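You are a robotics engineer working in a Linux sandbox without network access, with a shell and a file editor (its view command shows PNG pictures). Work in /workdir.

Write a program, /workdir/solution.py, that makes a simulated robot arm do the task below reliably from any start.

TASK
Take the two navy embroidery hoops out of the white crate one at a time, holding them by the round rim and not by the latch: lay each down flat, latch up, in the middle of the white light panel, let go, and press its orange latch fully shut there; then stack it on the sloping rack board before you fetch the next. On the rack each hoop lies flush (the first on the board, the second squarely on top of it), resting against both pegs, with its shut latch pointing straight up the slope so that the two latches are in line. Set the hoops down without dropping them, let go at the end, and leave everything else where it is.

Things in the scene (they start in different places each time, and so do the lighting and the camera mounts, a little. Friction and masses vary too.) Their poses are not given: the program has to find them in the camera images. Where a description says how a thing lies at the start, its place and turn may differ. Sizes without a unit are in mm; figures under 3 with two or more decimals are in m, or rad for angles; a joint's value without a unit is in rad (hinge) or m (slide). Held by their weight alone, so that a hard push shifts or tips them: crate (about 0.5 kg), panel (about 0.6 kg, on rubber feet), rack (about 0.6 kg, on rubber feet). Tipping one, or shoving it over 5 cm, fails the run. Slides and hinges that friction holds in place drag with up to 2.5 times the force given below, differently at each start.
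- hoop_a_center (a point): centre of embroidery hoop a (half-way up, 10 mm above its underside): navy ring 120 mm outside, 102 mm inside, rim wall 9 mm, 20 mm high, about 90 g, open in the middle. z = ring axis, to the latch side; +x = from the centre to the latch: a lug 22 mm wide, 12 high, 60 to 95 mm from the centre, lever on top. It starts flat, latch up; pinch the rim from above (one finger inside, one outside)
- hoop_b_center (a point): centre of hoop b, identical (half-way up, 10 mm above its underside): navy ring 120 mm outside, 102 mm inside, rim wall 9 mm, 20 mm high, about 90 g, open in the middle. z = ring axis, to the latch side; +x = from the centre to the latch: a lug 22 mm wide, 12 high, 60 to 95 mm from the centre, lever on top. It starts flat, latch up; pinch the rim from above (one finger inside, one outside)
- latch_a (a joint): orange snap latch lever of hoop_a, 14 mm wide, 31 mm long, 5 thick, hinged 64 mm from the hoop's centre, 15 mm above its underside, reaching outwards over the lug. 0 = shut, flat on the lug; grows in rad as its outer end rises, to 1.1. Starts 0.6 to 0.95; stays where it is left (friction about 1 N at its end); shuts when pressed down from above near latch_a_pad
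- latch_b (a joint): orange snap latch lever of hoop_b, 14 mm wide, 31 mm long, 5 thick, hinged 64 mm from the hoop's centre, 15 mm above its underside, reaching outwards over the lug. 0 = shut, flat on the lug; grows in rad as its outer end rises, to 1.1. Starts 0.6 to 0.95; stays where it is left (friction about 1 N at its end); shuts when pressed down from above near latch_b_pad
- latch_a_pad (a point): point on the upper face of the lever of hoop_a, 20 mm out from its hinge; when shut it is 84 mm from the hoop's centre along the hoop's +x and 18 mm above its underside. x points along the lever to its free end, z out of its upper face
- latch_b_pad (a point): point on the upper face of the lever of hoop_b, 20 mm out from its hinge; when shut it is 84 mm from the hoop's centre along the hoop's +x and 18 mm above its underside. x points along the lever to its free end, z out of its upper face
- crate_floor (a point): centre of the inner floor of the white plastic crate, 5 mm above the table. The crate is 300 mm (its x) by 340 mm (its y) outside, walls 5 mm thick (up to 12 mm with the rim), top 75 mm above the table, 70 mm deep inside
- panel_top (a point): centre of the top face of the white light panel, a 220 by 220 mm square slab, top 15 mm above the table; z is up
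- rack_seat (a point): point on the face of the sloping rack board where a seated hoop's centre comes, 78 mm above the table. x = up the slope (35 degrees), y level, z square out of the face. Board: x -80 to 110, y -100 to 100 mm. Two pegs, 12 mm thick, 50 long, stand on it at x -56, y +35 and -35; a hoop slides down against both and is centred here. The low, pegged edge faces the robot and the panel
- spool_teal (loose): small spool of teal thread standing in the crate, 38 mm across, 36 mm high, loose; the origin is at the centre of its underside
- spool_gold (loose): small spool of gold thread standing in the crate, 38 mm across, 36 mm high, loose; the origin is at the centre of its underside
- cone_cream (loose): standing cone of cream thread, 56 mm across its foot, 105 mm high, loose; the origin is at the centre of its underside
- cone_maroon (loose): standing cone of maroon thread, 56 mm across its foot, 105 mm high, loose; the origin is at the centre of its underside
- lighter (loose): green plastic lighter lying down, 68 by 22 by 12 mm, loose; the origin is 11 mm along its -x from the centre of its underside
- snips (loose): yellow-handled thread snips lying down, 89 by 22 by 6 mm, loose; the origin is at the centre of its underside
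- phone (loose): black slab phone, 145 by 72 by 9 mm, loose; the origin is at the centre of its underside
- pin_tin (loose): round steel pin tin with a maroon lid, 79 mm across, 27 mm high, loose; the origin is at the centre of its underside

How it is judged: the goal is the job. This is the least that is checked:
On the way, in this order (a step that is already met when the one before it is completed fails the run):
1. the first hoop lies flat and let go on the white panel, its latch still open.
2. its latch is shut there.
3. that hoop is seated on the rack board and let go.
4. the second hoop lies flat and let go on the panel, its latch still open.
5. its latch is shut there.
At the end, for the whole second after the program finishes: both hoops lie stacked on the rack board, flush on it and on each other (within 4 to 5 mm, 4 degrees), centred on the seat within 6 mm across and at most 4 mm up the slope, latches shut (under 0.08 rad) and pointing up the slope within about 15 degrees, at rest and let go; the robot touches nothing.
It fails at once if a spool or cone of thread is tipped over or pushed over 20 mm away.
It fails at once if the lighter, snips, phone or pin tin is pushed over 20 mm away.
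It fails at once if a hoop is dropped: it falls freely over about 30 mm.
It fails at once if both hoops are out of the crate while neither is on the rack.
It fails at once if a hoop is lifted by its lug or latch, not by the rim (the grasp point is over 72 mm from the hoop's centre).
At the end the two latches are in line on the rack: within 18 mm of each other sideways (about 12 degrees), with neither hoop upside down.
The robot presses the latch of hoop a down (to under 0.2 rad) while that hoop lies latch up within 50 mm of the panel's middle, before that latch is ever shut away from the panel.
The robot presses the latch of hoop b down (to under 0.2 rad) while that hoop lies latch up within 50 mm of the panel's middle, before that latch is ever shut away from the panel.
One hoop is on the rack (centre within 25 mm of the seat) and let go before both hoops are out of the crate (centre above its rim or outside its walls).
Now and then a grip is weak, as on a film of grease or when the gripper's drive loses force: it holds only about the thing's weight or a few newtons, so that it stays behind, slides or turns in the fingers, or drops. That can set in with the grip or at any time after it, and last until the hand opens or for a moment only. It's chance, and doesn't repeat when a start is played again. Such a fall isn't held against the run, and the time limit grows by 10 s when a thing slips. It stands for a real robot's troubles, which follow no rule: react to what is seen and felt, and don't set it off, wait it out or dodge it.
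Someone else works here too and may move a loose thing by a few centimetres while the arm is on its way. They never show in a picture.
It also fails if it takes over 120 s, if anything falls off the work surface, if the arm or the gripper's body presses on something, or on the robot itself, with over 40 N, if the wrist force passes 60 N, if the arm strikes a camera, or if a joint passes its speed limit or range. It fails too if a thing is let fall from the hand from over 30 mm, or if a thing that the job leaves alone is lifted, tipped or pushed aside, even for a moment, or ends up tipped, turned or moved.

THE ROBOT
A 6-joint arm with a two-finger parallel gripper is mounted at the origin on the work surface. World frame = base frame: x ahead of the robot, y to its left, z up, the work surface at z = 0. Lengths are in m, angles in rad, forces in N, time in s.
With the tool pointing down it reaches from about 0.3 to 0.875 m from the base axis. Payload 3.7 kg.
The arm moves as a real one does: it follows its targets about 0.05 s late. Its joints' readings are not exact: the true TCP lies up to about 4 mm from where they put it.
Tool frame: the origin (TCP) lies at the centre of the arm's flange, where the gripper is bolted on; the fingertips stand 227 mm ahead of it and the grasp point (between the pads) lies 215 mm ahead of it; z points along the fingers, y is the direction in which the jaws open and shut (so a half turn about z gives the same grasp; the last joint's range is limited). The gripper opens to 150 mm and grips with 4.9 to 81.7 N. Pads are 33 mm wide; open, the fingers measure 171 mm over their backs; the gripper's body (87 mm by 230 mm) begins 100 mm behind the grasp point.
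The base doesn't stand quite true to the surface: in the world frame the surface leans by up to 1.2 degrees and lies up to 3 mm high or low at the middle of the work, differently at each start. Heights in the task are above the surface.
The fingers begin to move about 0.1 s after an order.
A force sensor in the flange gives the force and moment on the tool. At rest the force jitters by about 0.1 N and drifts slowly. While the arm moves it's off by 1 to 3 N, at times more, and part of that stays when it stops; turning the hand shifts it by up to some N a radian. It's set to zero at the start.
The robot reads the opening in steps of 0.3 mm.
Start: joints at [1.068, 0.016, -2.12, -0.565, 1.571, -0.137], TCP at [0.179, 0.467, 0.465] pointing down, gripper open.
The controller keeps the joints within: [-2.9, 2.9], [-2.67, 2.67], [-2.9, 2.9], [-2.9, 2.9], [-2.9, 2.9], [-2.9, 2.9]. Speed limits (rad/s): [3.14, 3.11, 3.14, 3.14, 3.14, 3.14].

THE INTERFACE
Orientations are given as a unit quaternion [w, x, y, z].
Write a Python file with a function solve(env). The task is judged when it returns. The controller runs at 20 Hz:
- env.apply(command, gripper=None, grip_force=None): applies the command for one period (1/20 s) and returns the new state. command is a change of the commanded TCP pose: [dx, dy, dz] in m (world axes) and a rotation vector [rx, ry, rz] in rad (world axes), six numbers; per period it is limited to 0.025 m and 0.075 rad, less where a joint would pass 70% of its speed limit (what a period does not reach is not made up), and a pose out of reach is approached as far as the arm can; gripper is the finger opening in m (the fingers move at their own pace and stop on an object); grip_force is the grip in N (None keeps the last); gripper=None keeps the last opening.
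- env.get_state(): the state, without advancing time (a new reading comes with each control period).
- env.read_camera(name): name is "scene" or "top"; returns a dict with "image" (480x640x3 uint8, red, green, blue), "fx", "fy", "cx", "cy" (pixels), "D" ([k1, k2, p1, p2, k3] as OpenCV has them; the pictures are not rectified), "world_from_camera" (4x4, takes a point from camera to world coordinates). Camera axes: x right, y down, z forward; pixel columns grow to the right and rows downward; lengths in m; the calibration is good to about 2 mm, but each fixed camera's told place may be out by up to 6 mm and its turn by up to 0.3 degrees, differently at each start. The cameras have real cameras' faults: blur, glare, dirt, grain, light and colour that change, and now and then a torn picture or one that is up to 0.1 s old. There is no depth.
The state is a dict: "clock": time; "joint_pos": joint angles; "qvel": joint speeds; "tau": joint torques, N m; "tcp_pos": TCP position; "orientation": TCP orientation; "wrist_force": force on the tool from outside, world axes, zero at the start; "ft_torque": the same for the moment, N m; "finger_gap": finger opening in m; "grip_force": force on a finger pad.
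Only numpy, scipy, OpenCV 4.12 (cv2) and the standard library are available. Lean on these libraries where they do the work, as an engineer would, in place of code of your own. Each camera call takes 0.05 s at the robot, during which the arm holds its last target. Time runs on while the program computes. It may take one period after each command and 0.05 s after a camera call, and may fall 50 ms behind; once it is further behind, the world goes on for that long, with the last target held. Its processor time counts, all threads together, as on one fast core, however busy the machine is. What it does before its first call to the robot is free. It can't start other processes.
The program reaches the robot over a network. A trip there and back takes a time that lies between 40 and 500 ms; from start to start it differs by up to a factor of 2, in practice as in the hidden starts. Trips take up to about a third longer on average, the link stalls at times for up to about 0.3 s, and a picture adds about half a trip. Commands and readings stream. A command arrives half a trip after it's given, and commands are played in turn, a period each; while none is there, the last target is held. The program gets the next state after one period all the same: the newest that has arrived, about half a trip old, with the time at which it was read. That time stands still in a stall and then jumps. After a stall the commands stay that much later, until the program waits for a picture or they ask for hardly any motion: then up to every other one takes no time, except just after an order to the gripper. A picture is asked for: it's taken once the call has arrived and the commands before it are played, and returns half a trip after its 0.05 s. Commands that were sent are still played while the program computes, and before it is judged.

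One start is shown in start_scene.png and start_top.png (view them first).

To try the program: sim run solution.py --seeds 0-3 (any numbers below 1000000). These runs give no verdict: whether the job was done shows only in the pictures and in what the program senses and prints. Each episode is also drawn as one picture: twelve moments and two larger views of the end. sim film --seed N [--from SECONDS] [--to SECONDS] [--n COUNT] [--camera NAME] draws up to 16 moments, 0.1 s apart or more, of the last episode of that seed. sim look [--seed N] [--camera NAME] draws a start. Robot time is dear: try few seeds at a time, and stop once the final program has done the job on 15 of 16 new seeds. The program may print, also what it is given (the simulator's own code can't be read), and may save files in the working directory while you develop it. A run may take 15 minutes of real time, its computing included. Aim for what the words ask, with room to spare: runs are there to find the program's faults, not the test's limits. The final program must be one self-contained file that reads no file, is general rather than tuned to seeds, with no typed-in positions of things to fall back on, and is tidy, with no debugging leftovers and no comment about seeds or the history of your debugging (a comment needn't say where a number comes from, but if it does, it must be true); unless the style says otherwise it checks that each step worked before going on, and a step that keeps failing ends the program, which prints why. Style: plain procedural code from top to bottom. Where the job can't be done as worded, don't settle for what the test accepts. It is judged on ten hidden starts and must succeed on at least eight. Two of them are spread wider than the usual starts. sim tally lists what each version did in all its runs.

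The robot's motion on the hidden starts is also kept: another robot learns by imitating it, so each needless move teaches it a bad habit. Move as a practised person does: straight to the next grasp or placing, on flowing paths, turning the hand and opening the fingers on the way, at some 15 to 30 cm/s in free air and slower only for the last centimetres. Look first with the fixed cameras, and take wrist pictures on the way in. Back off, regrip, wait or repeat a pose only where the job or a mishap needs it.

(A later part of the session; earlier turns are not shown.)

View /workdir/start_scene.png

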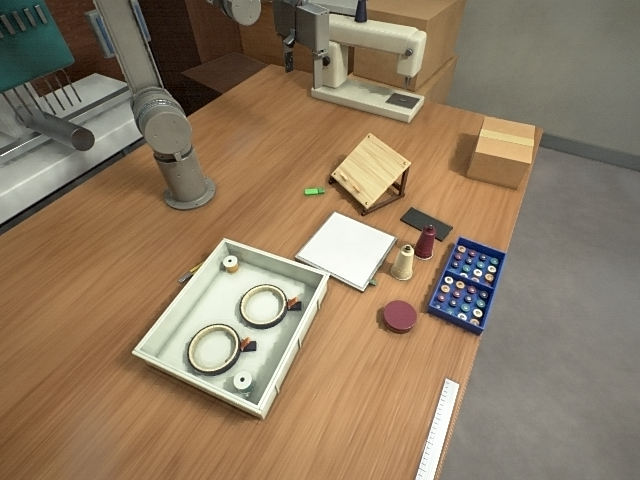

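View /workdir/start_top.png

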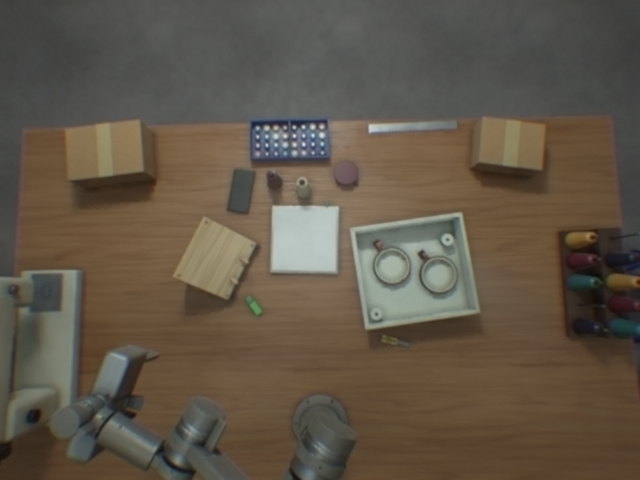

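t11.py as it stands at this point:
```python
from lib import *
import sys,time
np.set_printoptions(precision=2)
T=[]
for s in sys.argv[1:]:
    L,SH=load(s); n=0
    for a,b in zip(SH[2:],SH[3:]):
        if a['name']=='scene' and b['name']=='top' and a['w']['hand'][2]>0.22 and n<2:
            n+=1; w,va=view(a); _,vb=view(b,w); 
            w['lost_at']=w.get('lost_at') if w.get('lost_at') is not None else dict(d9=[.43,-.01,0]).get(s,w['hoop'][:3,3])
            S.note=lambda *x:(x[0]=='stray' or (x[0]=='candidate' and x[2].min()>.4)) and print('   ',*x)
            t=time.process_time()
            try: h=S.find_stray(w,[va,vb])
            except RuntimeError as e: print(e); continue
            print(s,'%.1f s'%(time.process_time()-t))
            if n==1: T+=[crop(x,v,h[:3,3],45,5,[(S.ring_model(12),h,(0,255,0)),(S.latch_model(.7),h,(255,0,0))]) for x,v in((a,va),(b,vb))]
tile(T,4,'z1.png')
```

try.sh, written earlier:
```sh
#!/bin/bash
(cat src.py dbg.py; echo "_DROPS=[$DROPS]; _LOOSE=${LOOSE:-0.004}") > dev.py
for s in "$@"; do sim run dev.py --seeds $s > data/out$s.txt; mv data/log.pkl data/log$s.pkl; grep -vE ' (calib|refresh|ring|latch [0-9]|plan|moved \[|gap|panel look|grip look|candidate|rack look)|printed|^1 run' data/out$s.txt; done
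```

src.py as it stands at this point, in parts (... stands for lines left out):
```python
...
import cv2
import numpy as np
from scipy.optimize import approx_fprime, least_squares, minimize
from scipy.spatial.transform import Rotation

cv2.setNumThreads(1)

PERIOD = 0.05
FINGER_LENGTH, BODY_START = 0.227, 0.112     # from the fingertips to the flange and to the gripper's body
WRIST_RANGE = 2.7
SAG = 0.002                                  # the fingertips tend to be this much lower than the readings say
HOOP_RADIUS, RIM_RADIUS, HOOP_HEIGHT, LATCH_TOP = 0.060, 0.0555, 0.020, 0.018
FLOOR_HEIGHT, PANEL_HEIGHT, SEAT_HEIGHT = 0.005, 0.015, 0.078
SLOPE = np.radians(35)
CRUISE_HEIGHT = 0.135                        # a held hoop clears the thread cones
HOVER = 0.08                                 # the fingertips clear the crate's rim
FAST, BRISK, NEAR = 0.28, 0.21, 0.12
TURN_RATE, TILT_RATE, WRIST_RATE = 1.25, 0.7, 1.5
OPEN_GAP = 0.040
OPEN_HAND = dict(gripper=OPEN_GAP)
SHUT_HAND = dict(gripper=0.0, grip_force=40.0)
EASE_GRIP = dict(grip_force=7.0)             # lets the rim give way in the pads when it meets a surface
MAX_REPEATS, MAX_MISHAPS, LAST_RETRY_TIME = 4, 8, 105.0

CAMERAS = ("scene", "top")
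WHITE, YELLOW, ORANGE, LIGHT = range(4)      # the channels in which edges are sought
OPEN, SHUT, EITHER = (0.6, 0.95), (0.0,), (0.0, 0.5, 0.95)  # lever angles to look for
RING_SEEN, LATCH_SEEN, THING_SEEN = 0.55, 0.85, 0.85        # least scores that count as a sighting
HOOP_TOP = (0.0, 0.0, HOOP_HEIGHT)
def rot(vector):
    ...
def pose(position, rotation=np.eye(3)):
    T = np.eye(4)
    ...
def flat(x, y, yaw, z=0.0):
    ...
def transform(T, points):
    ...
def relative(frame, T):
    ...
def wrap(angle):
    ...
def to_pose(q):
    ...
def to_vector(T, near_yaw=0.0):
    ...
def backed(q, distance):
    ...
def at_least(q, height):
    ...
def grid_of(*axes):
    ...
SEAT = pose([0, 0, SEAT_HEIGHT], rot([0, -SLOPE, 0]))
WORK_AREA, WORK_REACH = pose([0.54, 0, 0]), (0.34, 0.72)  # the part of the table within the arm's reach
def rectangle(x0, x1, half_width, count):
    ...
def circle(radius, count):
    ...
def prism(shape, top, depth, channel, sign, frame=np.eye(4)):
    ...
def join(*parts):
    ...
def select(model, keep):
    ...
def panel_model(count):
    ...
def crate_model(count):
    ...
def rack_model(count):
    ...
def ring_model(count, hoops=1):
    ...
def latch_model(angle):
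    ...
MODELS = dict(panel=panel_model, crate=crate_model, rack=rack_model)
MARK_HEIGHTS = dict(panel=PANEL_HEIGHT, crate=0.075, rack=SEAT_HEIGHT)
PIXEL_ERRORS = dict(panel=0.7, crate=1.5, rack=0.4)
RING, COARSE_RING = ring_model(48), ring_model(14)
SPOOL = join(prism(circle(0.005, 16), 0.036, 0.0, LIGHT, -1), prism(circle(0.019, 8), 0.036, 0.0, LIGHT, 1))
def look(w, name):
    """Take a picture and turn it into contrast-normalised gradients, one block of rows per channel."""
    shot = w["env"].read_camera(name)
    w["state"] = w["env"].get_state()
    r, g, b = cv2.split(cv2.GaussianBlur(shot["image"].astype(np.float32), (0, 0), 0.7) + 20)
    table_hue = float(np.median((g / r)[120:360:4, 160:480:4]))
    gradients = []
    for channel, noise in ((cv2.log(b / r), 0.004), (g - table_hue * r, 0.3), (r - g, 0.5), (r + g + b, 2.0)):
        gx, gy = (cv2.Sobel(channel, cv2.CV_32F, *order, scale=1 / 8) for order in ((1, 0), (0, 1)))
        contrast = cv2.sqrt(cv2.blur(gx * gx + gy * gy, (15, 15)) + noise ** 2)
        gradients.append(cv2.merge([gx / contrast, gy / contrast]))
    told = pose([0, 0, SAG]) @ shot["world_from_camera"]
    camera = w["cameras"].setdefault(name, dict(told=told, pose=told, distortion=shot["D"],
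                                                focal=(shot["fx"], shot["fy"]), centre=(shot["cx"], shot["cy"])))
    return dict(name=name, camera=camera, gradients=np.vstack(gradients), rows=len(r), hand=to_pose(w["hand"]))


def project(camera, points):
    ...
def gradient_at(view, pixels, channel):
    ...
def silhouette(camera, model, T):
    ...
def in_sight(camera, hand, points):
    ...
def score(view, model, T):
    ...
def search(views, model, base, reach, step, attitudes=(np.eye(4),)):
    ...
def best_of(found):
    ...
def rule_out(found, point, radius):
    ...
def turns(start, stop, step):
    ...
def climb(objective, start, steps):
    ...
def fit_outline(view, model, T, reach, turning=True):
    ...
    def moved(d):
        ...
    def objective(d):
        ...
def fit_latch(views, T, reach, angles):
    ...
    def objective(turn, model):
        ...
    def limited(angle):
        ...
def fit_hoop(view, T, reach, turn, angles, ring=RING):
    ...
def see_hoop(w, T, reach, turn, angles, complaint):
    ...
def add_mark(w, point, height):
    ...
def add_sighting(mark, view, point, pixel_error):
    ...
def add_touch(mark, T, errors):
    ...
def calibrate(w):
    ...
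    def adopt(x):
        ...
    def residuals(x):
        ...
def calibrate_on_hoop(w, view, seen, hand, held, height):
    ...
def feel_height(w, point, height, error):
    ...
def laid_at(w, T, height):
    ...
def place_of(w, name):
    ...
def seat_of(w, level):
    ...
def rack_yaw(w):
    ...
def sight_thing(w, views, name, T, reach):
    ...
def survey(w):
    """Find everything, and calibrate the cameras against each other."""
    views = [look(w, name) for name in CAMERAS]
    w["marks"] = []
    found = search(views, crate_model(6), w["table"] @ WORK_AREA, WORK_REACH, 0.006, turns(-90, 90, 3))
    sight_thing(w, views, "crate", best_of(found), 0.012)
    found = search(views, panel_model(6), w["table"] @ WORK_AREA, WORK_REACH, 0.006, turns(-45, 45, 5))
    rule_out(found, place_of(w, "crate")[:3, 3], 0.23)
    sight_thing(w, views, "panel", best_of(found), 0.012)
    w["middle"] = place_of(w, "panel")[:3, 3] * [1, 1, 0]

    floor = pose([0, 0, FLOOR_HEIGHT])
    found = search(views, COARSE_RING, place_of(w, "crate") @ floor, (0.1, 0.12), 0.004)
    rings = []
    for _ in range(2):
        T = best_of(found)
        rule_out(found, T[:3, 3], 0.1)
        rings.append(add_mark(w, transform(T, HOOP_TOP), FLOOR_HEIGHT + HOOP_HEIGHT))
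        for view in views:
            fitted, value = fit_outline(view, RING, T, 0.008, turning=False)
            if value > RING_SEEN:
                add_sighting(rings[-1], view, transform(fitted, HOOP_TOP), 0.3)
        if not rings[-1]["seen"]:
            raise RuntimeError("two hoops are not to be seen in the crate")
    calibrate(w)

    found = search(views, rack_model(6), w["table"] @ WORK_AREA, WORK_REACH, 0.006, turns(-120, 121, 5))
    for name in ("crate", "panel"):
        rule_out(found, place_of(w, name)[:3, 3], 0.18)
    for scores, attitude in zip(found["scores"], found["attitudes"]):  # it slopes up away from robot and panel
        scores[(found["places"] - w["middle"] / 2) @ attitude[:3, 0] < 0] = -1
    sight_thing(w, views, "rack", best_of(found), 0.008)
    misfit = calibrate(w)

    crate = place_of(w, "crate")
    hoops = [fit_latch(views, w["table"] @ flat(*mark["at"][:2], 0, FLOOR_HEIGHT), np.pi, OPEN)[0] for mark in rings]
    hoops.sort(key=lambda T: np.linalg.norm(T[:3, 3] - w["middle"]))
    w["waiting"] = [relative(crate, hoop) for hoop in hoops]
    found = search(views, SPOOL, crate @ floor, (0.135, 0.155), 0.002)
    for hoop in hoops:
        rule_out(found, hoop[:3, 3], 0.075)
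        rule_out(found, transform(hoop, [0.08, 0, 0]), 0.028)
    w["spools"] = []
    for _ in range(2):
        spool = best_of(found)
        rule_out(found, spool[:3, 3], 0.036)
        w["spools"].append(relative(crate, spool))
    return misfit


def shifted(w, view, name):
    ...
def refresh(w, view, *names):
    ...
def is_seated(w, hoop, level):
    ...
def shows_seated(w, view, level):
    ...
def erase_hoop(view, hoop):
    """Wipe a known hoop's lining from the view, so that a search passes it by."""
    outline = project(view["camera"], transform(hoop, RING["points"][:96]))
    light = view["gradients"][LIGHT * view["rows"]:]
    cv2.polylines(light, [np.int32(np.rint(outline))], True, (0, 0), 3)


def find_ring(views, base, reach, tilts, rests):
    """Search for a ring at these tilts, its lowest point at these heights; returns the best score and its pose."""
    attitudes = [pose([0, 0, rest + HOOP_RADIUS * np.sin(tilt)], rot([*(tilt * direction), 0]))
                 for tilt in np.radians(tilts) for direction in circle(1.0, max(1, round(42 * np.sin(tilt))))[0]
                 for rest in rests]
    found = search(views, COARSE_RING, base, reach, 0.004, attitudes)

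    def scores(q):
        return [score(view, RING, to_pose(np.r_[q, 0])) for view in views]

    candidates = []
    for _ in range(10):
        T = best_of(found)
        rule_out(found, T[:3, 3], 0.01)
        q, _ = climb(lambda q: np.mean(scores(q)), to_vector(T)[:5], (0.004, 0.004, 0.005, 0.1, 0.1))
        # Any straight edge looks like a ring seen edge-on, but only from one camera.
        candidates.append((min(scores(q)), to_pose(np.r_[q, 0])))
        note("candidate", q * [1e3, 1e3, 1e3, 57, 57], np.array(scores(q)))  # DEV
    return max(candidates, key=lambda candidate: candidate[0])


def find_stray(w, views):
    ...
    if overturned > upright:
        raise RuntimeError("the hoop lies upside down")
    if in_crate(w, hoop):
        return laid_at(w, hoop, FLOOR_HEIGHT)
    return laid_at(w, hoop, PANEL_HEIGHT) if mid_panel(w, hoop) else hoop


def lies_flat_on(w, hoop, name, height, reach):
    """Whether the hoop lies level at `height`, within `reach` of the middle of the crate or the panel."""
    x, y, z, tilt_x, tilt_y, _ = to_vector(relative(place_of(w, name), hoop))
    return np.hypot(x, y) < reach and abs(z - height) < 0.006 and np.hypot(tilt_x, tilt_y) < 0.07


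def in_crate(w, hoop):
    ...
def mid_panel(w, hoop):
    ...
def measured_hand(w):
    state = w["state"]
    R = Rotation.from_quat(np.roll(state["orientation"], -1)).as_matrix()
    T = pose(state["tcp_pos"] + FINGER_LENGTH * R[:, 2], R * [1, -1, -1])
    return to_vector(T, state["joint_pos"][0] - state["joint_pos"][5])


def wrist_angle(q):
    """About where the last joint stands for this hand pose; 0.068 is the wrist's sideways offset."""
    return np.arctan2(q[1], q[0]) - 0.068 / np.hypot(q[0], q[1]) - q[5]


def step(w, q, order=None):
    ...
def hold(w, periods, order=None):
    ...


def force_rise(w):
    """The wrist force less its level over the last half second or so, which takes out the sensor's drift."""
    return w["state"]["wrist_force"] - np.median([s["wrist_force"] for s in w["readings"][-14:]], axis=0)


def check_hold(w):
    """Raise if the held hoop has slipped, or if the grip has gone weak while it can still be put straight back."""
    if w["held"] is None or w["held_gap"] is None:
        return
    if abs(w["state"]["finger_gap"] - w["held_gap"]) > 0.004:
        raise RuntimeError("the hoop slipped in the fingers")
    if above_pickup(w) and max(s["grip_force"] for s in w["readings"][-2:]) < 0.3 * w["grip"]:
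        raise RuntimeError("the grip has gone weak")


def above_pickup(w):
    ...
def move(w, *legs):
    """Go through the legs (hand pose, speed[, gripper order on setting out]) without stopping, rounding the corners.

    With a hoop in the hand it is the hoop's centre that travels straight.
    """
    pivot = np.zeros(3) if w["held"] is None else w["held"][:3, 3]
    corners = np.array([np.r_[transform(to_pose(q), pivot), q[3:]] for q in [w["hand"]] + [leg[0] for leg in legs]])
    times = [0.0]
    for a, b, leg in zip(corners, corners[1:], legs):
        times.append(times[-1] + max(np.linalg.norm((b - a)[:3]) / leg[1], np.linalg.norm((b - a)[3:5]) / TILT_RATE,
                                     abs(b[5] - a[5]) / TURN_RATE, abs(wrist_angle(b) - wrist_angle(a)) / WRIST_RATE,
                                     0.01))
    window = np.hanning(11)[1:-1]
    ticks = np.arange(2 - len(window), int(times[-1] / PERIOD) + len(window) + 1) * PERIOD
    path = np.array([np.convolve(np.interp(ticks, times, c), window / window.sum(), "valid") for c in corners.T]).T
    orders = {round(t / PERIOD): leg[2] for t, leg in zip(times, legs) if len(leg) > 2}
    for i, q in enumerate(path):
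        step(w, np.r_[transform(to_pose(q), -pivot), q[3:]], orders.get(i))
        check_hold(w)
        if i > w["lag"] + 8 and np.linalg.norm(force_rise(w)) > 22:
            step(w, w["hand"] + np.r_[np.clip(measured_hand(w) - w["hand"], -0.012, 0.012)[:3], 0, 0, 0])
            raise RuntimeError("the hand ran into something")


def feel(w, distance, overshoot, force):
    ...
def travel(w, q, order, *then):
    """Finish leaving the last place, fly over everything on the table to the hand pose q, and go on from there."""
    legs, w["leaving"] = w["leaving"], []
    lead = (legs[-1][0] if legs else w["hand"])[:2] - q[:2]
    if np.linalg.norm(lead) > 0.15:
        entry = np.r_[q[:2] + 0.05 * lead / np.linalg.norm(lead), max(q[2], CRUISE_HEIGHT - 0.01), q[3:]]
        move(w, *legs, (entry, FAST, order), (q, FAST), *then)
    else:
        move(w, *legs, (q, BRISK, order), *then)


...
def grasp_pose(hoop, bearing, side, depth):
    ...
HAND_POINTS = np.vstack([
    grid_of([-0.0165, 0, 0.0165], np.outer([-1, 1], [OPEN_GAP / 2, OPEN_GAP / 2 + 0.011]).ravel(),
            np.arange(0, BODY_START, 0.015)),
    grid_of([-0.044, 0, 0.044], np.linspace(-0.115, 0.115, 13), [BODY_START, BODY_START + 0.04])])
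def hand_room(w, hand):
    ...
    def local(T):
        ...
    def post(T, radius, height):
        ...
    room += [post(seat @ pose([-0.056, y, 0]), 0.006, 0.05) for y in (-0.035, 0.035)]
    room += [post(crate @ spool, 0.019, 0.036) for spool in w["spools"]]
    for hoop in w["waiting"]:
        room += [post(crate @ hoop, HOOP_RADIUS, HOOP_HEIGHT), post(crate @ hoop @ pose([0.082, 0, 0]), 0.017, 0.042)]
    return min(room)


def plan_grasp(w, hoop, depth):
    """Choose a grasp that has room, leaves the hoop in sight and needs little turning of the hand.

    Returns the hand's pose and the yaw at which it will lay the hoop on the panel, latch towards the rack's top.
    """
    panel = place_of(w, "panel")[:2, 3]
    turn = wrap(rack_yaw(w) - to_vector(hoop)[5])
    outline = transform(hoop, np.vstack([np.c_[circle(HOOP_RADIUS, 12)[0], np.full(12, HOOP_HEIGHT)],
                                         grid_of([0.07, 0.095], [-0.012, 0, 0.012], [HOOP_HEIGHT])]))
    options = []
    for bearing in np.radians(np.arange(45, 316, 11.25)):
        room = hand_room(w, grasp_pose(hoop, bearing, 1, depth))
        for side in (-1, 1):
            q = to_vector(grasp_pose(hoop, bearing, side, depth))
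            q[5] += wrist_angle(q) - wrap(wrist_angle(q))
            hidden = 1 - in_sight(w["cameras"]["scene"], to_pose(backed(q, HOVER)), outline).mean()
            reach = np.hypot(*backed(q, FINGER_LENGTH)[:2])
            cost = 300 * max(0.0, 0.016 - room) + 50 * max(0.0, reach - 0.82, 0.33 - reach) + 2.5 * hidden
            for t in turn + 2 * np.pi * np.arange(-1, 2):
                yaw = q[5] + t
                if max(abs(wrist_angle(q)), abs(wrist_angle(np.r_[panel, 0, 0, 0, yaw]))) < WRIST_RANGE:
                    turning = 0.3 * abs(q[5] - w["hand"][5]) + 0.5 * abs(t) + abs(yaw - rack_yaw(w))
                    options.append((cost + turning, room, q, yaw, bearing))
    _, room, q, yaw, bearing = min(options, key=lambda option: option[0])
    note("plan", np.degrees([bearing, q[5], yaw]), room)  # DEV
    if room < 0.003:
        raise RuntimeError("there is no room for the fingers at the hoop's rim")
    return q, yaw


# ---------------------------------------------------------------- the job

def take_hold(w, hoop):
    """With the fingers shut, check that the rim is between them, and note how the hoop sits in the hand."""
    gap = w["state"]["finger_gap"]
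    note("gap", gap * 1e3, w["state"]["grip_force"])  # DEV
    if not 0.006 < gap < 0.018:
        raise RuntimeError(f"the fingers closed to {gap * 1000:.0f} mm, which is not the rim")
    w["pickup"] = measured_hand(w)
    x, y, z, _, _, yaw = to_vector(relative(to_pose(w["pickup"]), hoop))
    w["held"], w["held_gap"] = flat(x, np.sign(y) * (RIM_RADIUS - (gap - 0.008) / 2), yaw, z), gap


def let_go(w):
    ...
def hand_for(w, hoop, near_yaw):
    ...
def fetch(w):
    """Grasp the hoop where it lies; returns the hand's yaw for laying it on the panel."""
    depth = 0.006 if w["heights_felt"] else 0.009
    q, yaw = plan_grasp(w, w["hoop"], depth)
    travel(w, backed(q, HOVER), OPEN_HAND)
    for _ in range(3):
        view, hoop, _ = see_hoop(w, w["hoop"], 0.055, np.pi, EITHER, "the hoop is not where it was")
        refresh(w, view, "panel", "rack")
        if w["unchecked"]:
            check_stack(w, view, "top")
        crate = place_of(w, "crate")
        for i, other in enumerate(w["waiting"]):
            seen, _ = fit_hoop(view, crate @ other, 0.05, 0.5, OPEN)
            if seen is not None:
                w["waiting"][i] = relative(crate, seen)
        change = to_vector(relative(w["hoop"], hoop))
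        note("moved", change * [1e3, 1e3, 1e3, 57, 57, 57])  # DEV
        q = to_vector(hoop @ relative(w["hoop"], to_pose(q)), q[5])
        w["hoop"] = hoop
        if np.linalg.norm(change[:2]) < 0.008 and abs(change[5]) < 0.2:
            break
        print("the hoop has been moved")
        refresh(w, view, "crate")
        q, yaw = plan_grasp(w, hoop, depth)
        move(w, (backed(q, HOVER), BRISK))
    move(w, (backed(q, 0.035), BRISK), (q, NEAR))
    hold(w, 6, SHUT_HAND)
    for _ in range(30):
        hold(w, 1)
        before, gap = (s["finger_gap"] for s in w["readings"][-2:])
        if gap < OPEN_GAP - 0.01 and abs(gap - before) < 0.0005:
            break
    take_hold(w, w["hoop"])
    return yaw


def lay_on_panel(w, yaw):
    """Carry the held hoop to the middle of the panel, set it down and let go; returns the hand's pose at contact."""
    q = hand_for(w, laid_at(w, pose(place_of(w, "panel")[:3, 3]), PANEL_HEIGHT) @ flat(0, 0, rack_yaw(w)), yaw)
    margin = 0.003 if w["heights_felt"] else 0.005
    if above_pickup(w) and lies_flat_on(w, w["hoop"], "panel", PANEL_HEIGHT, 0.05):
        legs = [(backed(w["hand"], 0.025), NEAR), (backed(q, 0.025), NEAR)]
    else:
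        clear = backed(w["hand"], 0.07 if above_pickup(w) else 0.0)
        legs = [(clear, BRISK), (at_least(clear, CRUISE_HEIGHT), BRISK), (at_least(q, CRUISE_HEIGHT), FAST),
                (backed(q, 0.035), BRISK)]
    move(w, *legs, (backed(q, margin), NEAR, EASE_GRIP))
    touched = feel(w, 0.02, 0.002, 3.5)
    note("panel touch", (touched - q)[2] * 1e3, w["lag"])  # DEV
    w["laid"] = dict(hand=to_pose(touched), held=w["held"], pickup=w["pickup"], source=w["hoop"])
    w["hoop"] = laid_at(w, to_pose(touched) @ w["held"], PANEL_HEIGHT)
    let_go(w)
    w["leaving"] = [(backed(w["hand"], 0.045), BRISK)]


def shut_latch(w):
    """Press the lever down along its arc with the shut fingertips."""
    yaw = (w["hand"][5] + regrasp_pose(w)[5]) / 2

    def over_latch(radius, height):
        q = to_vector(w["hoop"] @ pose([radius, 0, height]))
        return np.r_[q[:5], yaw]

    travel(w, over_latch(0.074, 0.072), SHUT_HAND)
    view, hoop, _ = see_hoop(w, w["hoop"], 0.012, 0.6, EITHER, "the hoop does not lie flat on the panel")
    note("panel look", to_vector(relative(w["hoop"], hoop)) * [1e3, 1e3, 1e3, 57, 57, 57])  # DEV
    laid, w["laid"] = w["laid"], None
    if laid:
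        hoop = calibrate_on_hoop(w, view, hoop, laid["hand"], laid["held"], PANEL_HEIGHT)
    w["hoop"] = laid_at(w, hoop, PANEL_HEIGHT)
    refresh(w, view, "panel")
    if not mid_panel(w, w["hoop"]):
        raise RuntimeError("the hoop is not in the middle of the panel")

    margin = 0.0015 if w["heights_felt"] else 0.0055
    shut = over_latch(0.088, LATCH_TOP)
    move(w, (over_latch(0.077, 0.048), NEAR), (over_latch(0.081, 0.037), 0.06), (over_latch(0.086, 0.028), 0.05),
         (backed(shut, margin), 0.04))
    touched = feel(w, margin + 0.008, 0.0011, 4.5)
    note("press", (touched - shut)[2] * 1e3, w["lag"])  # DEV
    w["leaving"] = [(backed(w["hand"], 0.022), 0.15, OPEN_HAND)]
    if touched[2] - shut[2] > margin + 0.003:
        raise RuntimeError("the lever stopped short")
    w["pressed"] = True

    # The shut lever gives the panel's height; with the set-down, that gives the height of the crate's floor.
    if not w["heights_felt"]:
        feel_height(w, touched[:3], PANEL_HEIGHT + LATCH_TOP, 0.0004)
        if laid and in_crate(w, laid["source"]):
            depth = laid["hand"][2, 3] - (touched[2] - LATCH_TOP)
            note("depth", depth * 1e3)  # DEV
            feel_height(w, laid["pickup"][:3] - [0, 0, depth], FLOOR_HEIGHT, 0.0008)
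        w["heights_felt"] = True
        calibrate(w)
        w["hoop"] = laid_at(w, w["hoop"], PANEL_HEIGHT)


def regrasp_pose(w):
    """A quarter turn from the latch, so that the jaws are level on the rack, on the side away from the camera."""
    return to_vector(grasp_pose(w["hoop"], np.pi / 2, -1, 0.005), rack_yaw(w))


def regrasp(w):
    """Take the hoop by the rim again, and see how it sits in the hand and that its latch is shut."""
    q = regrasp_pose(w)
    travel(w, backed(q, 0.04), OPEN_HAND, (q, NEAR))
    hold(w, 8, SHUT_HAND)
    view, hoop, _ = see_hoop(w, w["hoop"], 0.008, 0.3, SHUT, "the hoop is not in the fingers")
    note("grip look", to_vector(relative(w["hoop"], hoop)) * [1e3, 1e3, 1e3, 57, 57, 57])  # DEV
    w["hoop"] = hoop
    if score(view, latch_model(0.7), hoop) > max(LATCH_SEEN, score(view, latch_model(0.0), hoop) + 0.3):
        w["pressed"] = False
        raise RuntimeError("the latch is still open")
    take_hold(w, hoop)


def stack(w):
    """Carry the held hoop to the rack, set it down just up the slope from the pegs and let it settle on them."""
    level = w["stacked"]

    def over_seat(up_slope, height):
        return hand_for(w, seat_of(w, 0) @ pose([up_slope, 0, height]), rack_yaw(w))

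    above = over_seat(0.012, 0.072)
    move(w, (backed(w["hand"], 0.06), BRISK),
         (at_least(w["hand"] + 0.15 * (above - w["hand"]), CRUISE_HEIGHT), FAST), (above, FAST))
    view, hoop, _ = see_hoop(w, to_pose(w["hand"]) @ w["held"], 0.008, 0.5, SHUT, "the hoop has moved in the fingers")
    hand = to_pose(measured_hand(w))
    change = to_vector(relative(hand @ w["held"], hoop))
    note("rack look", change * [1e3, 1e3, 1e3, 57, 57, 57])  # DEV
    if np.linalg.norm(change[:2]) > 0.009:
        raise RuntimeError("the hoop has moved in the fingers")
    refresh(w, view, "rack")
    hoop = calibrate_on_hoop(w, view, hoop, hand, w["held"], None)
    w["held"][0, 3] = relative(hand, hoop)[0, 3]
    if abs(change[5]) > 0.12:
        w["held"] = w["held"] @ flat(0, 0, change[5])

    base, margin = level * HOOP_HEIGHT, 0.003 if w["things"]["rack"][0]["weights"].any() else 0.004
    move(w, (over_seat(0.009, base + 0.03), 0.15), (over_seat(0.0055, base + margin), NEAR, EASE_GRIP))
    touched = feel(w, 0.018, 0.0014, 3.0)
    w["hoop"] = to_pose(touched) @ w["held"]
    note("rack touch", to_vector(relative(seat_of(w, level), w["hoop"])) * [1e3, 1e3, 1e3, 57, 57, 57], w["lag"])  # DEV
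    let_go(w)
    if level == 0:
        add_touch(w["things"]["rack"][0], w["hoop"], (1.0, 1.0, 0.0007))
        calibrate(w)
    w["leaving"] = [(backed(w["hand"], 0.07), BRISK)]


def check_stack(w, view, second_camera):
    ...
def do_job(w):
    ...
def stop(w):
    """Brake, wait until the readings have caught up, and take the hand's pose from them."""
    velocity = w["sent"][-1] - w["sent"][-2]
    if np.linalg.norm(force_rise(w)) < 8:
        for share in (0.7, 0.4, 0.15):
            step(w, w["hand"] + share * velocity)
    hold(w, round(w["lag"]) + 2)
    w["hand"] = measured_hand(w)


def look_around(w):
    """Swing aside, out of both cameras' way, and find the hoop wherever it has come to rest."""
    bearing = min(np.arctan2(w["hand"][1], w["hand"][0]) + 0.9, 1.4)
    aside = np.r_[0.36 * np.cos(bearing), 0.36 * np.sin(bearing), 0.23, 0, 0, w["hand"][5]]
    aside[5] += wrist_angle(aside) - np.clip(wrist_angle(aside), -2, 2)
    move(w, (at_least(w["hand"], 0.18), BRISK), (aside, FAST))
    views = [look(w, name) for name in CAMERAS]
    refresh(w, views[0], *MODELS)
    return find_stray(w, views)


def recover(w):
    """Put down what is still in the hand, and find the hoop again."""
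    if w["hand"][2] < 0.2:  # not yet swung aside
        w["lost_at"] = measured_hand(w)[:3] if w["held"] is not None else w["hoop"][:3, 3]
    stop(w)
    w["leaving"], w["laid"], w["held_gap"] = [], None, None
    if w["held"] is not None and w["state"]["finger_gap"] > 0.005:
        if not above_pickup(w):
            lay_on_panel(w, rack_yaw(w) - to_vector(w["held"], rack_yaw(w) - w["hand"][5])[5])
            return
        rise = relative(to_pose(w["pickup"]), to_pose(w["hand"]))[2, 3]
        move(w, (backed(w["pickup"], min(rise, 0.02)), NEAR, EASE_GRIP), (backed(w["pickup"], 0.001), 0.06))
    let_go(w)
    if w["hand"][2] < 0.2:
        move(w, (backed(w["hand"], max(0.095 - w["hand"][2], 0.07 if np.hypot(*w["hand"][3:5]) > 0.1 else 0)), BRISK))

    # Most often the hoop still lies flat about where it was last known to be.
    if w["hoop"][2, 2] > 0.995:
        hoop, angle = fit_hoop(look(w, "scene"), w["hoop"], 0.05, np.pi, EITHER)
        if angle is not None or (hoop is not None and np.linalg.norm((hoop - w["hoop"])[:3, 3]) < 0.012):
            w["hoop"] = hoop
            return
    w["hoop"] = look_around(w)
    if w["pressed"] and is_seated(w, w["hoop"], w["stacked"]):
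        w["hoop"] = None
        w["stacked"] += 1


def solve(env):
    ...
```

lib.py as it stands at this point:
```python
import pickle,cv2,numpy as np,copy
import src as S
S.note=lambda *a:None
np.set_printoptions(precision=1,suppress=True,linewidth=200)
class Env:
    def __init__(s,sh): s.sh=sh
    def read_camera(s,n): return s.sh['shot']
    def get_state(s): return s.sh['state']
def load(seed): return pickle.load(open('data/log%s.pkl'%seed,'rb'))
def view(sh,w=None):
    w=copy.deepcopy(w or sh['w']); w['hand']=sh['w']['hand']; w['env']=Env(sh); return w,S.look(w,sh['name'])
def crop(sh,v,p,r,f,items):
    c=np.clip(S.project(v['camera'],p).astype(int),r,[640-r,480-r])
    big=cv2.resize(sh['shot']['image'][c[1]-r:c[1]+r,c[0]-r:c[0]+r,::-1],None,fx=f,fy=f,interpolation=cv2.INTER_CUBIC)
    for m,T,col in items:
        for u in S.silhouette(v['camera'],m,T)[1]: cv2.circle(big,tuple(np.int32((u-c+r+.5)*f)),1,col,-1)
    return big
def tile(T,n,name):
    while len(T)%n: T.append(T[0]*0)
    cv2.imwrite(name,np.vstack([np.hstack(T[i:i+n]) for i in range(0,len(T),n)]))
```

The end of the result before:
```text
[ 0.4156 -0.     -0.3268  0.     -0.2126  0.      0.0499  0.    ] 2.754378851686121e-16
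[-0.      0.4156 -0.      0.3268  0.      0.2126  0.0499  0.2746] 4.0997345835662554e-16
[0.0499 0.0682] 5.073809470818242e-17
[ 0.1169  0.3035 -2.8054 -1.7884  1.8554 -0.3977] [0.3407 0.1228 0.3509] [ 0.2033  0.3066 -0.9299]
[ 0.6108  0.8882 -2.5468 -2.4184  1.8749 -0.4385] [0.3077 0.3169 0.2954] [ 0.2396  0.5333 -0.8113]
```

```bash
cd /workdir; python3 - <<'E'
s=open('src.py').read()
def rep(a,b):
    global s
    assert a in s,a
    s=s.replace(a,b)
def between(a,b,new):
    global s
    i=s.index(a); j=s.index(b,i) if b else len(s)
    s=s[:i]+new+s[j:]
rep("WRIST_RANGE = 2.7\n","JOINT_LIMITS = np.array([2.9, 2.67, 2.9, 2.9, 2.9, 2.9])\n")
rep("TURN_RATE, TILT_RATE, WRIST_RATE = 1.25, 0.7, 1.5","TURN_RATE, TILT_RATE, JOINT_RATE = 1.25, 0.7, 1.75")
between("def wrist_angle(q):","def step(",'''def joints_for(q):
    """The joint angles for the hand pose q. The link lengths were fitted to the arm's own readings."""
    shoulder_height, upper_arm, forearm, wrist_link, wrist_offset, flange = 0.2746, 0.4156, 0.3268, 0.2126, 0.0682, 0.05
    hand = to_pose(q)
    wrist = transform(hand, [0, 0, FINGER_LENGTH + flange])
    base = np.arctan2(wrist[1], wrist[0]) - np.arcsin(wrist_offset / np.hypot(*wrist[:2]))
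    wrist, x, up = np.array([wrist, hand[:3, 0], hand[:3, 2]]) @ rot([0, 0, base])
    pitch = np.arctan2(-up[0], up[2])
    link = np.array([np.cos(pitch), 0, np.sin(pitch)])
    out, _, rise = wrist - wrist_link * link - [0, 0, shoulder_height]
    elbow = -np.arccos(np.clip((out ** 2 + rise ** 2 - upper_arm ** 2 - forearm ** 2) / (2 * upper_arm * forearm), -1, 1))
    shoulder = np.arctan2(out, rise) + np.arctan2(forearm * np.sin(elbow), upper_arm + forearm * np.cos(elbow))
    roll = base - q[5] + wrap(-np.arctan2(x @ np.cross(up, link), x @ link) - base + q[5])
    return np.array([base, shoulder, elbow, elbow - shoulder - pitch + np.pi / 2, np.pi / 2 - np.arcsin(up[1]), roll])


def joint_room(*poses):
    """How far, over these hand poses, the joints stay from their limits and the elbow from nearly straight."""
    joints = np.array([joints_for(q) for q in poses])
    return min((JOINT_LIMITS - abs(joints)).min(), -joints[:, 2].max() - 0.5)


def take_up_slack(w):
    """At rest, adopt the measured pose if the controller has fallen short of what was commanded."""
    measured = measured_hand(w)
    error = measured - w["hand"]
    if abs(w["state"]["qvel"]).max() < 0.1 and (np.linalg.norm(error[:3]) > 0.004 or abs(error[3:]).max() > 0.03):
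        note("SLACK", error * 1e3)  # DEV
        w["hand"] = measured


''')
rep('''    w["state"] = w["env"].get_state()
    r, g''','''    w["state"] = w["env"].get_state()
    w["readings"].append(w["state"])
    take_up_slack(w)
    r, g''')
between('''    times = [0.0]
    for a, b, leg''','''    window = np.hanning''','''
    def hand_at(q):
        return np.r_[transform(to_pose(q), -pivot), q[3:]]

    knots, times, orders = [corners[0]], [0.0], {}
    for a, b, (_, speed, *order) in zip(corners, corners[1:], legs):
        if order:
            orders[round(times[-1] / PERIOD)] = order[0]
        duration = max(np.linalg.norm((b - a)[:3]) / speed, np.linalg.norm((b - a)[3:5]) / TILT_RATE,
                       abs(b[5] - a[5]) / TURN_RATE, 0.01)
        pieces = np.linspace(a, b, 2 + int(duration / 0.15))
        swings = abs(np.diff([joints_for(hand_at(q)) for q in pieces], axis=0)).max(1)
        knots += list(pieces[1:])
        times += list(times[-1] + np.cumsum(np.maximum(duration / len(swings), swings / JOINT_RATE)))
''')
between('''    path = np.array([np.convolve''','''        check_hold(w)
        if i >''','''    path = [np.convolve(np.interp(ticks, times, c), window / window.sum(), "valid") for c in np.transpose(knots)]
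    for i, q in enumerate(np.transpose(path)):
        step(w, hand_at(q), orders.get(i))
''')
between('''    panel = place_of(w, "panel")[:2, 3]
    turn = wrap''','''    outline = transform''','''    turn = wrap(rack_yaw(w) - to_vector(hoop)[5])
''')
between('''            q[5] += wrist_angle(q) - wrap''','''    _, room, q, yaw, bearing''','''            roll = joints_for(q)[5]
            q[5] += roll - wrap(roll)
            hidden = 1 - in_sight(w["cameras"]["scene"], to_pose(backed(q, HOVER)), outline).mean()
            for t in (turn, turn - 2 * np.pi * np.sign(turn)):
                release = to_vector(grasp_pose(spot_on_panel(w), bearing, side, depth), q[5] + t)
                cramp = 300 * max(0.0, 0.016 - room) + 100 * max(0.0, 0.1 - joint_room(q, backed(q, HOVER), release))
                turning = 0.3 * abs(q[5] - w["hand"][5]) + 0.5 * abs(t) + abs(release[5] - rack_yaw(w))
                options.append((cramp + 2.5 * hidden + turning, room, q, release[5], bearing))
''')
rep('''def plan_grasp(w''','''def spot_on_panel(w):
    """Where a hoop is laid: in the middle of the panel, already turned as it will lie on the rack."""
    return w["table"] @ flat(*w["things"]["panel"][0]["at"][:2], rack_yaw(w), PANEL_HEIGHT)


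def plan_grasp(w''')
rep("lay the hoop on the panel, latch towards the rack's top.","lay the hoop on the panel.")
rep('''hand_for(w, laid_at(w, pose(place_of(w, "panel")[:3, 3]), PANEL_HEIGHT) @ flat(0, 0, rack_yaw(w)), yaw)''',"hand_for(w, spot_on_panel(w), yaw)")
between("def regrasp_pose(w):","def regrasp(w)","")
rep('''# ---------------------------------------------------------------- the job

''','''def plan_regrasp(w):
    """The grasp for the way to the rack: a quarter turn from the latch on the camera's far side, reach permitting."""
    options = []
    for bearing in np.radians([90, 67.5, 45, -90]):
        poses = [to_vector(grasp_pose(hoop, bearing, -np.sign(bearing), 0.005), rack_yaw(w))
                 for hoop in (w["hoop"], seat_of(w, 0), seat_of(w, 0) @ pose([0, 0, RACK_HOVER]))]
        options.append((min(joint_room(*poses), 0.05), poses[0]))
    return max(options, key=lambda option: option[0])[1]


# ---------------------------------------------------------------- the job

''')
rep("regrasp_pose(w)","plan_regrasp(w)")
rep("HOVER = 0.08                                 # the fingertips clear the crate's rim\n","HOVER = 0.08                                 # the fingertips clear the crate's rim\nRACK_HOVER = 0.072                           # a held hoop clears the pegs\n")
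rep("above = over_seat(0.012, 0.072)","above = over_seat(0.012, RACK_HOVER)")
rep("    move(w, (over_seat(0.009, base + 0.03), 0.15), (over_seat(0.0055, base + margin), NEAR, EASE_GRIP))","    move(w, (over_seat(0.012, RACK_HOVER - 0.006), 0.15), (over_seat(0.009, base + 0.03), 0.15),\n         (over_seat(0.0055, base + margin), NEAR, EASE_GRIP))")
rep('''    base, margin = level * HOOP_HEIGHT, 0.003 if w["things"]["rack"][0]["weights"].any() else 0.004''','''    base, margin = level * HOOP_HEIGHT, 0.0025 if level else 0.004''')
# grip wait
rep('''    """With the fingers shut, check that the rim is between them, and note how the hoop sits in the hand."""
    gap = w["state"]["finger_gap"]
''','''    """Once the fingers have shut, check that the rim is between them, and note how the hoop sits in the hand."""
    for _ in range(30):
        before, gap = (s["finger_gap"] for s in w["readings"][-2:])
        if w["state"]["grip_force"] > 20 or (gap < OPEN_GAP - 0.01 and abs(gap - before) < 0.0005):
            break
        hold(w, 1)
''')
between('''    for _ in range(30):
        hold(w, 1)
        before, gap''','''    take_hold(w, w["hoop"])''','')
between('''        crate = place_of(w, "crate")
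        for i, other in enumerate''','''    move(w, (backed(q, 0.035), BRISK), (q, NEAR))''','''        change = to_vector(relative(w["hoop"], hoop))
        note("moved", change * [1e3, 1e3, 1e3, 57, 57, 57])  # DEV
        moved = np.linalg.norm(change[:2]) > 0.008 or abs(change[5]) > 0.2
        if moved:
            print("the hoop has been moved")
            refresh(w, view, "crate")
        crate = place_of(w, "crate")
        for i, other in enumerate(w["waiting"]):
            seen, _ = fit_hoop(view, crate @ other, 0.05, 0.5, OPEN)
            if seen is not None:
                w["waiting"][i] = relative(crate, seen)
        q = to_vector(hoop @ relative(w["hoop"], to_pose(q)), q[5])
        w["hoop"] = hoop
        if not moved and hand_room(w, to_pose(q)) > 0.003:
            break
        q, yaw = plan_grasp(w, hoop, depth)
        move(w, (backed(q, HOVER), BRISK))
''')
rep('0.006 if w["heights_felt"] else 0.009','0.006 if w["heights_felt"] and in_crate(w, w["hoop"]) else 0.008')
rep('margin = 0.003 if w["heights_felt"] else 0.005','margin = 0.004 if w["heights_felt"] else 0.005')
rep("set it down and let go; returns the hand's pose at contact.","set it down and let go.")
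# stray search
between("def find_ring(","def lies_flat_on",'''def fit_free_hoop(views, T, ring=RING):
    """Fit a hoop near T in all its degrees of freedom; returns its score, its pose and whether it is latch up."""
    def scores(q):
        return [score(view, ring, to_pose(np.r_[q, 0])) for view in views]

    q, _ = climb(lambda q: np.mean(scores(q)), to_vector(T)[:5], (0.004, 0.004, 0.005, 0.1, 0.1))
    value, T = min(scores(q)), to_pose(np.r_[q, 0])  # a straight edge can pass for a ring, but only from one camera
    note("candidate", q * [1e3, 1e3, 1e3, 57, 57], np.array(scores(q)))  # DEV
    if value < 0.4:
        return 0.0, T, True
    hoop, _, upright = fit_latch(views, T, np.pi, EITHER)
    overturned = fit_latch(views, T @ pose(HOOP_TOP, rot([np.pi, 0, 0])), np.pi, EITHER)[2]
    note("  candidate latch", upright, overturned)  # DEV
    return (value + max(upright, overturned)) / 2, hoop, upright > overturned - 0.1


def search_free_hoop(views, base, reach, tilts, rests):
    """Search for a hoop at these tilts, with its lowest point at these heights; returns the likeliest fits."""
    attitudes = [pose([0, 0, rest + HOOP_RADIUS * np.sin(tilt)], rot([*(tilt * direction), 0]))
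                 for tilt in np.radians(tilts) for direction in circle(1.0, max(1, round(42 * np.sin(tilt))))[0]
                 for rest in rests]
    found = search(views, COARSE_RING, base, reach, 0.004, attitudes)
    fits = []
    for _ in range(8):
        T = best_of(found)
        rule_out(found, T[:3, 3], 0.01)
        fits.append(fit_free_hoop(views, T))
    return fits


def find_stray(w, views):
    """Find the hoop being worked on: on the rack's seat, about flat anywhere, or tilted near where it was lost."""
    seat = seat_of(w, w["stacked"])
    value, hoop, upright = fit_free_hoop(views, seat, ring_model(48, w["stacked"] + 1))
    if value < 0.65 or abs(relative(seat, hoop)[2, 3]) > 0.008:
        for view in views:
            for other in [place_of(w, "crate") @ other for other in w["waiting"]] + [seat_of(w, 0)] * w["stacked"]:
                erase_hoop(view, other)
        fits = search_free_hoop(views, w["table"] @ WORK_AREA, WORK_REACH, (0, 8), (0.002, 0.008, 0.015))
        if max(fit[0] for fit in fits) < 0.9:
            fits += search_free_hoop(views, laid_at(w, pose(w["lost_at"]), 0.0), (0.2, 0.2), range(0, 49, 8),
                                     np.arange(0.002, 0.075, 0.008))
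        value, hoop, upright = max(fits, key=lambda fit: fit[0])
    note("stray", to_vector(hoop) * [1e3, 1e3, 1e3, 57, 57, 57], value, upright)  # DEV
    if value < 0.62:
        raise RuntimeError("the hoop is nowhere to be seen")
    if not upright:
        raise RuntimeError("the hoop lies upside down")
    if in_crate(w, hoop):
        return laid_at(w, hoop, FLOOR_HEIGHT)
    return laid_at(w, hoop, PANEL_HEIGHT) if mid_panel(w, hoop) else hoop


''')
rep('''transform(hoop, RING["points"][:96]))''','''transform(hoop, np.c_[circle(RIM_RADIUS, 48)[0], np.full(48, HOOP_HEIGHT)]))''')
rep('''    hold(w, round(w["lag"]) + 2)
    w["hand"] = measured_hand(w)''','''    hold(w, round(w["lag"]) + 2)
    take_up_slack(w)''')
rep("Brake, wait until the readings have caught up, and take the hand's pose from them.","Brake, and wait until the readings have caught up.")
rep('''    aside[5] += wrist_angle(aside) - np.clip(wrist_angle(aside), -2, 2)''','''    roll = joints_for(aside)[5]
    aside[5] += roll - np.clip(roll, -2, 2)''')
rep('''    if w["hand"][2] < 0.2:  # not yet swung aside
        w["lost_at"]''','''    if w["hoop"] is None:  # both are stacked
        stop(w)
        return
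    if w["hand"][2] < 0.2:  # not yet swung aside
        w["lost_at"]''')
open('src.py','w').write(s)
E
sed -i "s/w\['env'\]=Env(sh); /w['env']=Env(sh); w['readings']=[]; /" lib.py
cat > t14.py <<'E'
from lib import *
np.set_printoptions(precision=3)
E=[]
for s in (0,5,6):
    for e in [e for e in load(s)[0] if e[0]=='step'][::7]:
        E.append(S.joints_for(S.measured_hand(dict(state=e[4])))-e[4]['joint_pos'])
print('IK error',np.abs(E).max(0))
# reach over the layouts
for name in ('panel','rack'):
  print(name)
  for x in np.arange(.34,.48,.02):
    row=[]
    for y in ((-.08,0,.08,.16) if name=='panel' else (.22,.26,.3,.36)):
        T=[S.flat(x,y,1.05,.015)] if name=='panel' else [S.flat(x,y,1.05)@S.SEAT@S.pose([0,0,h]) for h in(0,.072)]
        row.append('/'.join('%5.2f'%S.joint_room(*[S.to_vector(S.grasp_pose(t,b,-np.sign(b),.005),1.05) for t in T]) for b in np.radians([90,45,-90])))
    print('%.2f'%x,row)
E
python3 t14.py; OMP_NUM_THREADS=1 python3 t11.py d9 d1 d6 d8 | grep -v candidate
```

```text
IK error [0.    0.001 0.    0.001 0.    0.   ]
panel
0.34 ['-0.24/-0.07/ 0.20', '-0.24/-0.05/ 0.16', '-0.16/ 0.03/ 0.17', ' 0.02/ 0.16/ 0.23']
0.36 ['-0.12/ 0.01/ 0.27', '-0.15/ 0.02/ 0.22', '-0.05/ 0.10/ 0.23', ' 0.08/ 0.22/ 0.29']
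0.38 ['-0.03/ 0.08/ 0.33', '-0.04/ 0.10/ 0.29', ' 0.02/ 0.16/ 0.29', ' 0.13/ 0.27/ 0.35']
0.40 [' 0.05/ 0.15/ 0.39', ' 0.04/ 0.16/ 0.35', ' 0.09/ 0.22/ 0.36', ' 0.19/ 0.32/ 0.41']
0.42 [' 0.12/ 0.22/ 0.45', ' 0.11/ 0.22/ 0.41', ' 0.15/ 0.28/ 0.42', ' 0.25/ 0.38/ 0.46']
0.44 [' 0.18/ 0.28/ 0.51', ' 0.17/ 0.29/ 0.47', ' 0.22/ 0.34/ 0.48', ' 0.30/ 0.43/ 0.52']
0.46 [' 0.24/ 0.34/ 0.57', ' 0.24/ 0.35/ 0.53', ' 0.28/ 0.40/ 0.54', ' 0.36/ 0.49/ 0.58']
rack
0.34 ['-1.68/-1.14/-0.24', '-1.44/-0.46/-0.24', '-0.94/-0.62/-0.12', '-0.49/ 0.03/ 0.02']
0.36 ['-1.45/-0.59/-0.10', '-0.87/-0.40/-0.08', '-0.85/-0.10/-0.03', '-0.22/ 0.07/ 0.08']
0.38 ['-1.28/-0.24/-0.02', '-0.56/-0.15/ 0.00', '-0.80/-0.03/ 0.04', '-0.01/ 0.12/ 0.14']
0.40 ['-0.58/-0.13/ 0.06', '-0.56/-0.05/ 0.07', '-0.31/ 0.04/ 0.11', ' 0.05/ 0.17/ 0.20']
0.42 ['-0.28/-0.04/ 0.12', '-0.35/ 0.02/ 0.14', '-0.05/ 0.09/ 0.17', ' 0.10/ 0.22/ 0.25']
0.44 ['-0.16/ 0.03/ 0.19', '-0.07/ 0.09/ 0.20', ' 0.02/ 0.15/ 0.24', ' 0.15/ 0.27/ 0.31']
0.46 ['-0.05/ 0.10/ 0.25', ' 0.01/ 0.15/ 0.27', ' 0.08/ 0.21/ 0.30', ' 0.20/ 0.32/ 0.37']
    stray [466.75  -1.84  19.73   2.6    1.43  48.74] 0.9101919237047955 True
d9 0.8 s
    stray [466.71  -1.69  19.14   3.34   1.7   48.74] 0.9114533137003284 True
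d9 0.9 s
    stray [537.92 444.09  95.52  27.83 -17.9   49.96] 1.0046275966409042 True
d1 0.1 s
    stray [537.93 444.09  95.55  27.92 -17.78  50.09] 0.9931894591351033 True
d1 0.1 s
    stray [464.58 323.31  99.61  31.7   -9.14  55.44] 0.8871285500911138 True
d6 0.1 s
    stray [464.57 323.46  99.45  31.94  -9.39  54.59] 0.8552183750916365 True
d6 0.1 s
    stray [ 478.53 -445.02    7.32   -1.29    1.69  166.57] 1.0266857109152785 True
d8 0.7 s
```

```bash
cd /workdir; cat > t15.py <<'E'
from lib import *
np.set_printoptions(precision=2)
rng=np.random.default_rng(0)
def step(w,q,order=None): w['hand']=q; w['path'].append(q)
S.step=step; S.check_hold=lambda w:None; S.force_rise=lambda w:np.zeros(3)
bad=0;R=[]
for k in range(300):
    p=rng.uniform([.36,-.08],[.62,.18]); r=rng.uniform([.38,.24],[.62,.48]); yaw=rng.uniform(.7,1.3)
    if np.linalg.norm(p-r)<.27: continue
    w=dict(table=np.eye(4),things=dict(panel=(dict(at=np.r_[p,0]),0),rack=(dict(at=np.r_[r,0]),yaw)),lag=6,path=[],leaving=[],held=None)
    w['hoop']=S.spot_on_panel(w); q=S.plan_regrasp(w); w['hand']=q; w['held']=S.relative(S.to_pose(q),w['hoop'])
    f=lambda u,h:S.hand_for(w,S.seat_of(w,0)@S.pose([u,0,h]),yaw); above=f(.012,.072)
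    S.move(w,(S.backed(q,.06),S.BRISK),(S.at_least(q+.15*(above-q),.135),S.FAST),(above,S.FAST)); a=S.joint_room(*w['path']); ta=len(w['path'])*.05
    va=np.abs(np.diff([S.joints_for(x) for x in w['path']],axis=0)).max()*20
    w['hand']=f(.005,0); w['held']=None; w['path']=[]; w['leaving']=[(S.backed(w['hand'],.07),S.BRISK)]
    S.travel(w,np.r_[rng.uniform([.38,-.45],[.65,-.2]),.09,0,0,rng.uniform(-1,1.5)],None); b=S.joint_room(*w['path'])
    vb=np.abs(np.diff([S.joints_for(x) for x in w['path']],axis=0)).max()*20
    R.append([a,b,va,vb,ta])
    if min(a,b)<0.01 and bad<12: bad+=1; print(p,r,np.array([a,b]),round((q[5]-yaw)*57))
R=np.array(R); print(len(R),(R[:,:2]<0.0).mean(0),R.min(0),R.max(0))
E
python3 t15.py
```

```text
[0.56 0.07] [0.4  0.33] [ 0.14 -0.02] -22
[ 0.49 -0.03] [0.45 0.38] [ 0.19 -0.02] 0
[0.49 0.14] [0.38 0.4 ] [0.13 0.  ] 0
[ 0.43 -0.06] [0.39 0.37] [-0.01 -0.13] 0
[ 0.51 -0.06] [0.41 0.43] [ 0.18 -0.03] 0
[ 0.38 -0.04] [0.41 0.33] [ 0.03 -0.14] -22
[0.56 0.05] [0.39 0.29] [ 0.03 -0.01] -45
[ 0.43 -0.07] [0.43 0.38] [ 0.07 -0.  ] 0
[ 0.55 -0.03] [0.42 0.39] [ 0.17 -0.01] 0
[0.55 0.17] [0.39 0.43] [ 0.28 -0.07] 0
[ 0.59 -0.05] [0.38 0.36] [ 0.09 -0.06] -22
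[0.61 0.06] [0.39 0.4 ] [ 0.22 -0.17] 0
221 [0.   0.05] [-0.01 -0.17  0.68  0.54  1.7 ] [0.65 0.65 1.83 1.93 2.6 ]
```

```bash
cd /workdir; python3 - <<'E'
s=open('src.py').read()
def rep(a,b):
    global s
    assert a in s,a
    s=s.replace(a,b)
rep('''        move(w, *legs, (entry, FAST, order), (q, FAST), *then)
''','''        start = legs[-1][0] if legs else w["hand"]
        # Bow the path outwards if the straight way passes too near the base for the elbow.
        for bow in np.arange(0, 0.1, 0.02):
            via = start + 0.3 * (entry - start)
            via[:2] *= 1 + bow / np.hypot(*via[:2])
            if joint_room(*np.linspace(start, via, 5)[1:], *np.linspace(via, entry, 8)) > 0.03:
                break
        move(w, *legs, (via, FAST, order), (entry, FAST), (q, FAST), *then)
''')
rep('''    lead = (legs[-1][0] if legs else w["hand"])[:2] - q[:2]
''','''    start = legs[-1][0] if legs else w["hand"]
    lead = start[:2] - q[:2]
''')
rep('''        start = legs[-1][0] if legs else w["hand"]
        # Bow''','''        # Bow''')
open('src.py','w').write(s)
E
python3 t15.py; DROPS="(1,24),(3,22)" ./try.sh 10
```

```text
[ 0.43 -0.06] [0.39 0.37] [-0.01  0.08] 0
221 [0. 0.] [-0.01  0.03  0.68  0.54  1.7 ] [0.65 0.65 1.83 1.81 2.6 ]
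seed 10: ran (85.04 s, 4.72 s of it while the program computed)
  peaks (forces smoothed over 0.04 s; joint_speed as a share of its limit): {'wrist_N': 20.4, 'joint_speed': 0.56}
    TEST DROP 8.3667
    at 9.3 s: the hoop slipped in the fingers
     14.24 stray [ 495.23 -117.18   19.63   -1.13    2.8    87.34] 1.078 True
     22.57 panel touch 4.825 8.000
     28.23 press 0.653 7.941
    TEST DROP 31.625
    at 33.5 s: the hoop has moved in the fingers
     38.67 stray [ 485.55  193.92    7.24    3.22    1.93 -117.58] 0.741 True
     38.67 stack 0 -183.898 -3.440 36.096 -175.899
    the hoop has been moved
     52.28 panel touch 5.301 7.761
     59.64 rack touch [ 6.46 -0.1  -0.52 -0.03 -0.1   0.  ] 7.194
     63.84 stack 0 0.172 0.962 0.000 1.653
     70.12 panel touch 0.425 8.000
     74.59 press -0.101 7.715
     81.81 rack touch [ 6.58 -0.13 -0.47 -0.04 -0.12  0.01] 7.914
     83.50 stack 1 0.456 0.945 0.000 -1.338
    done: both hoops are stacked on the rack with their latches shut
seed 10 drawn, picture: /workdir/pics/film_36_10.png
```

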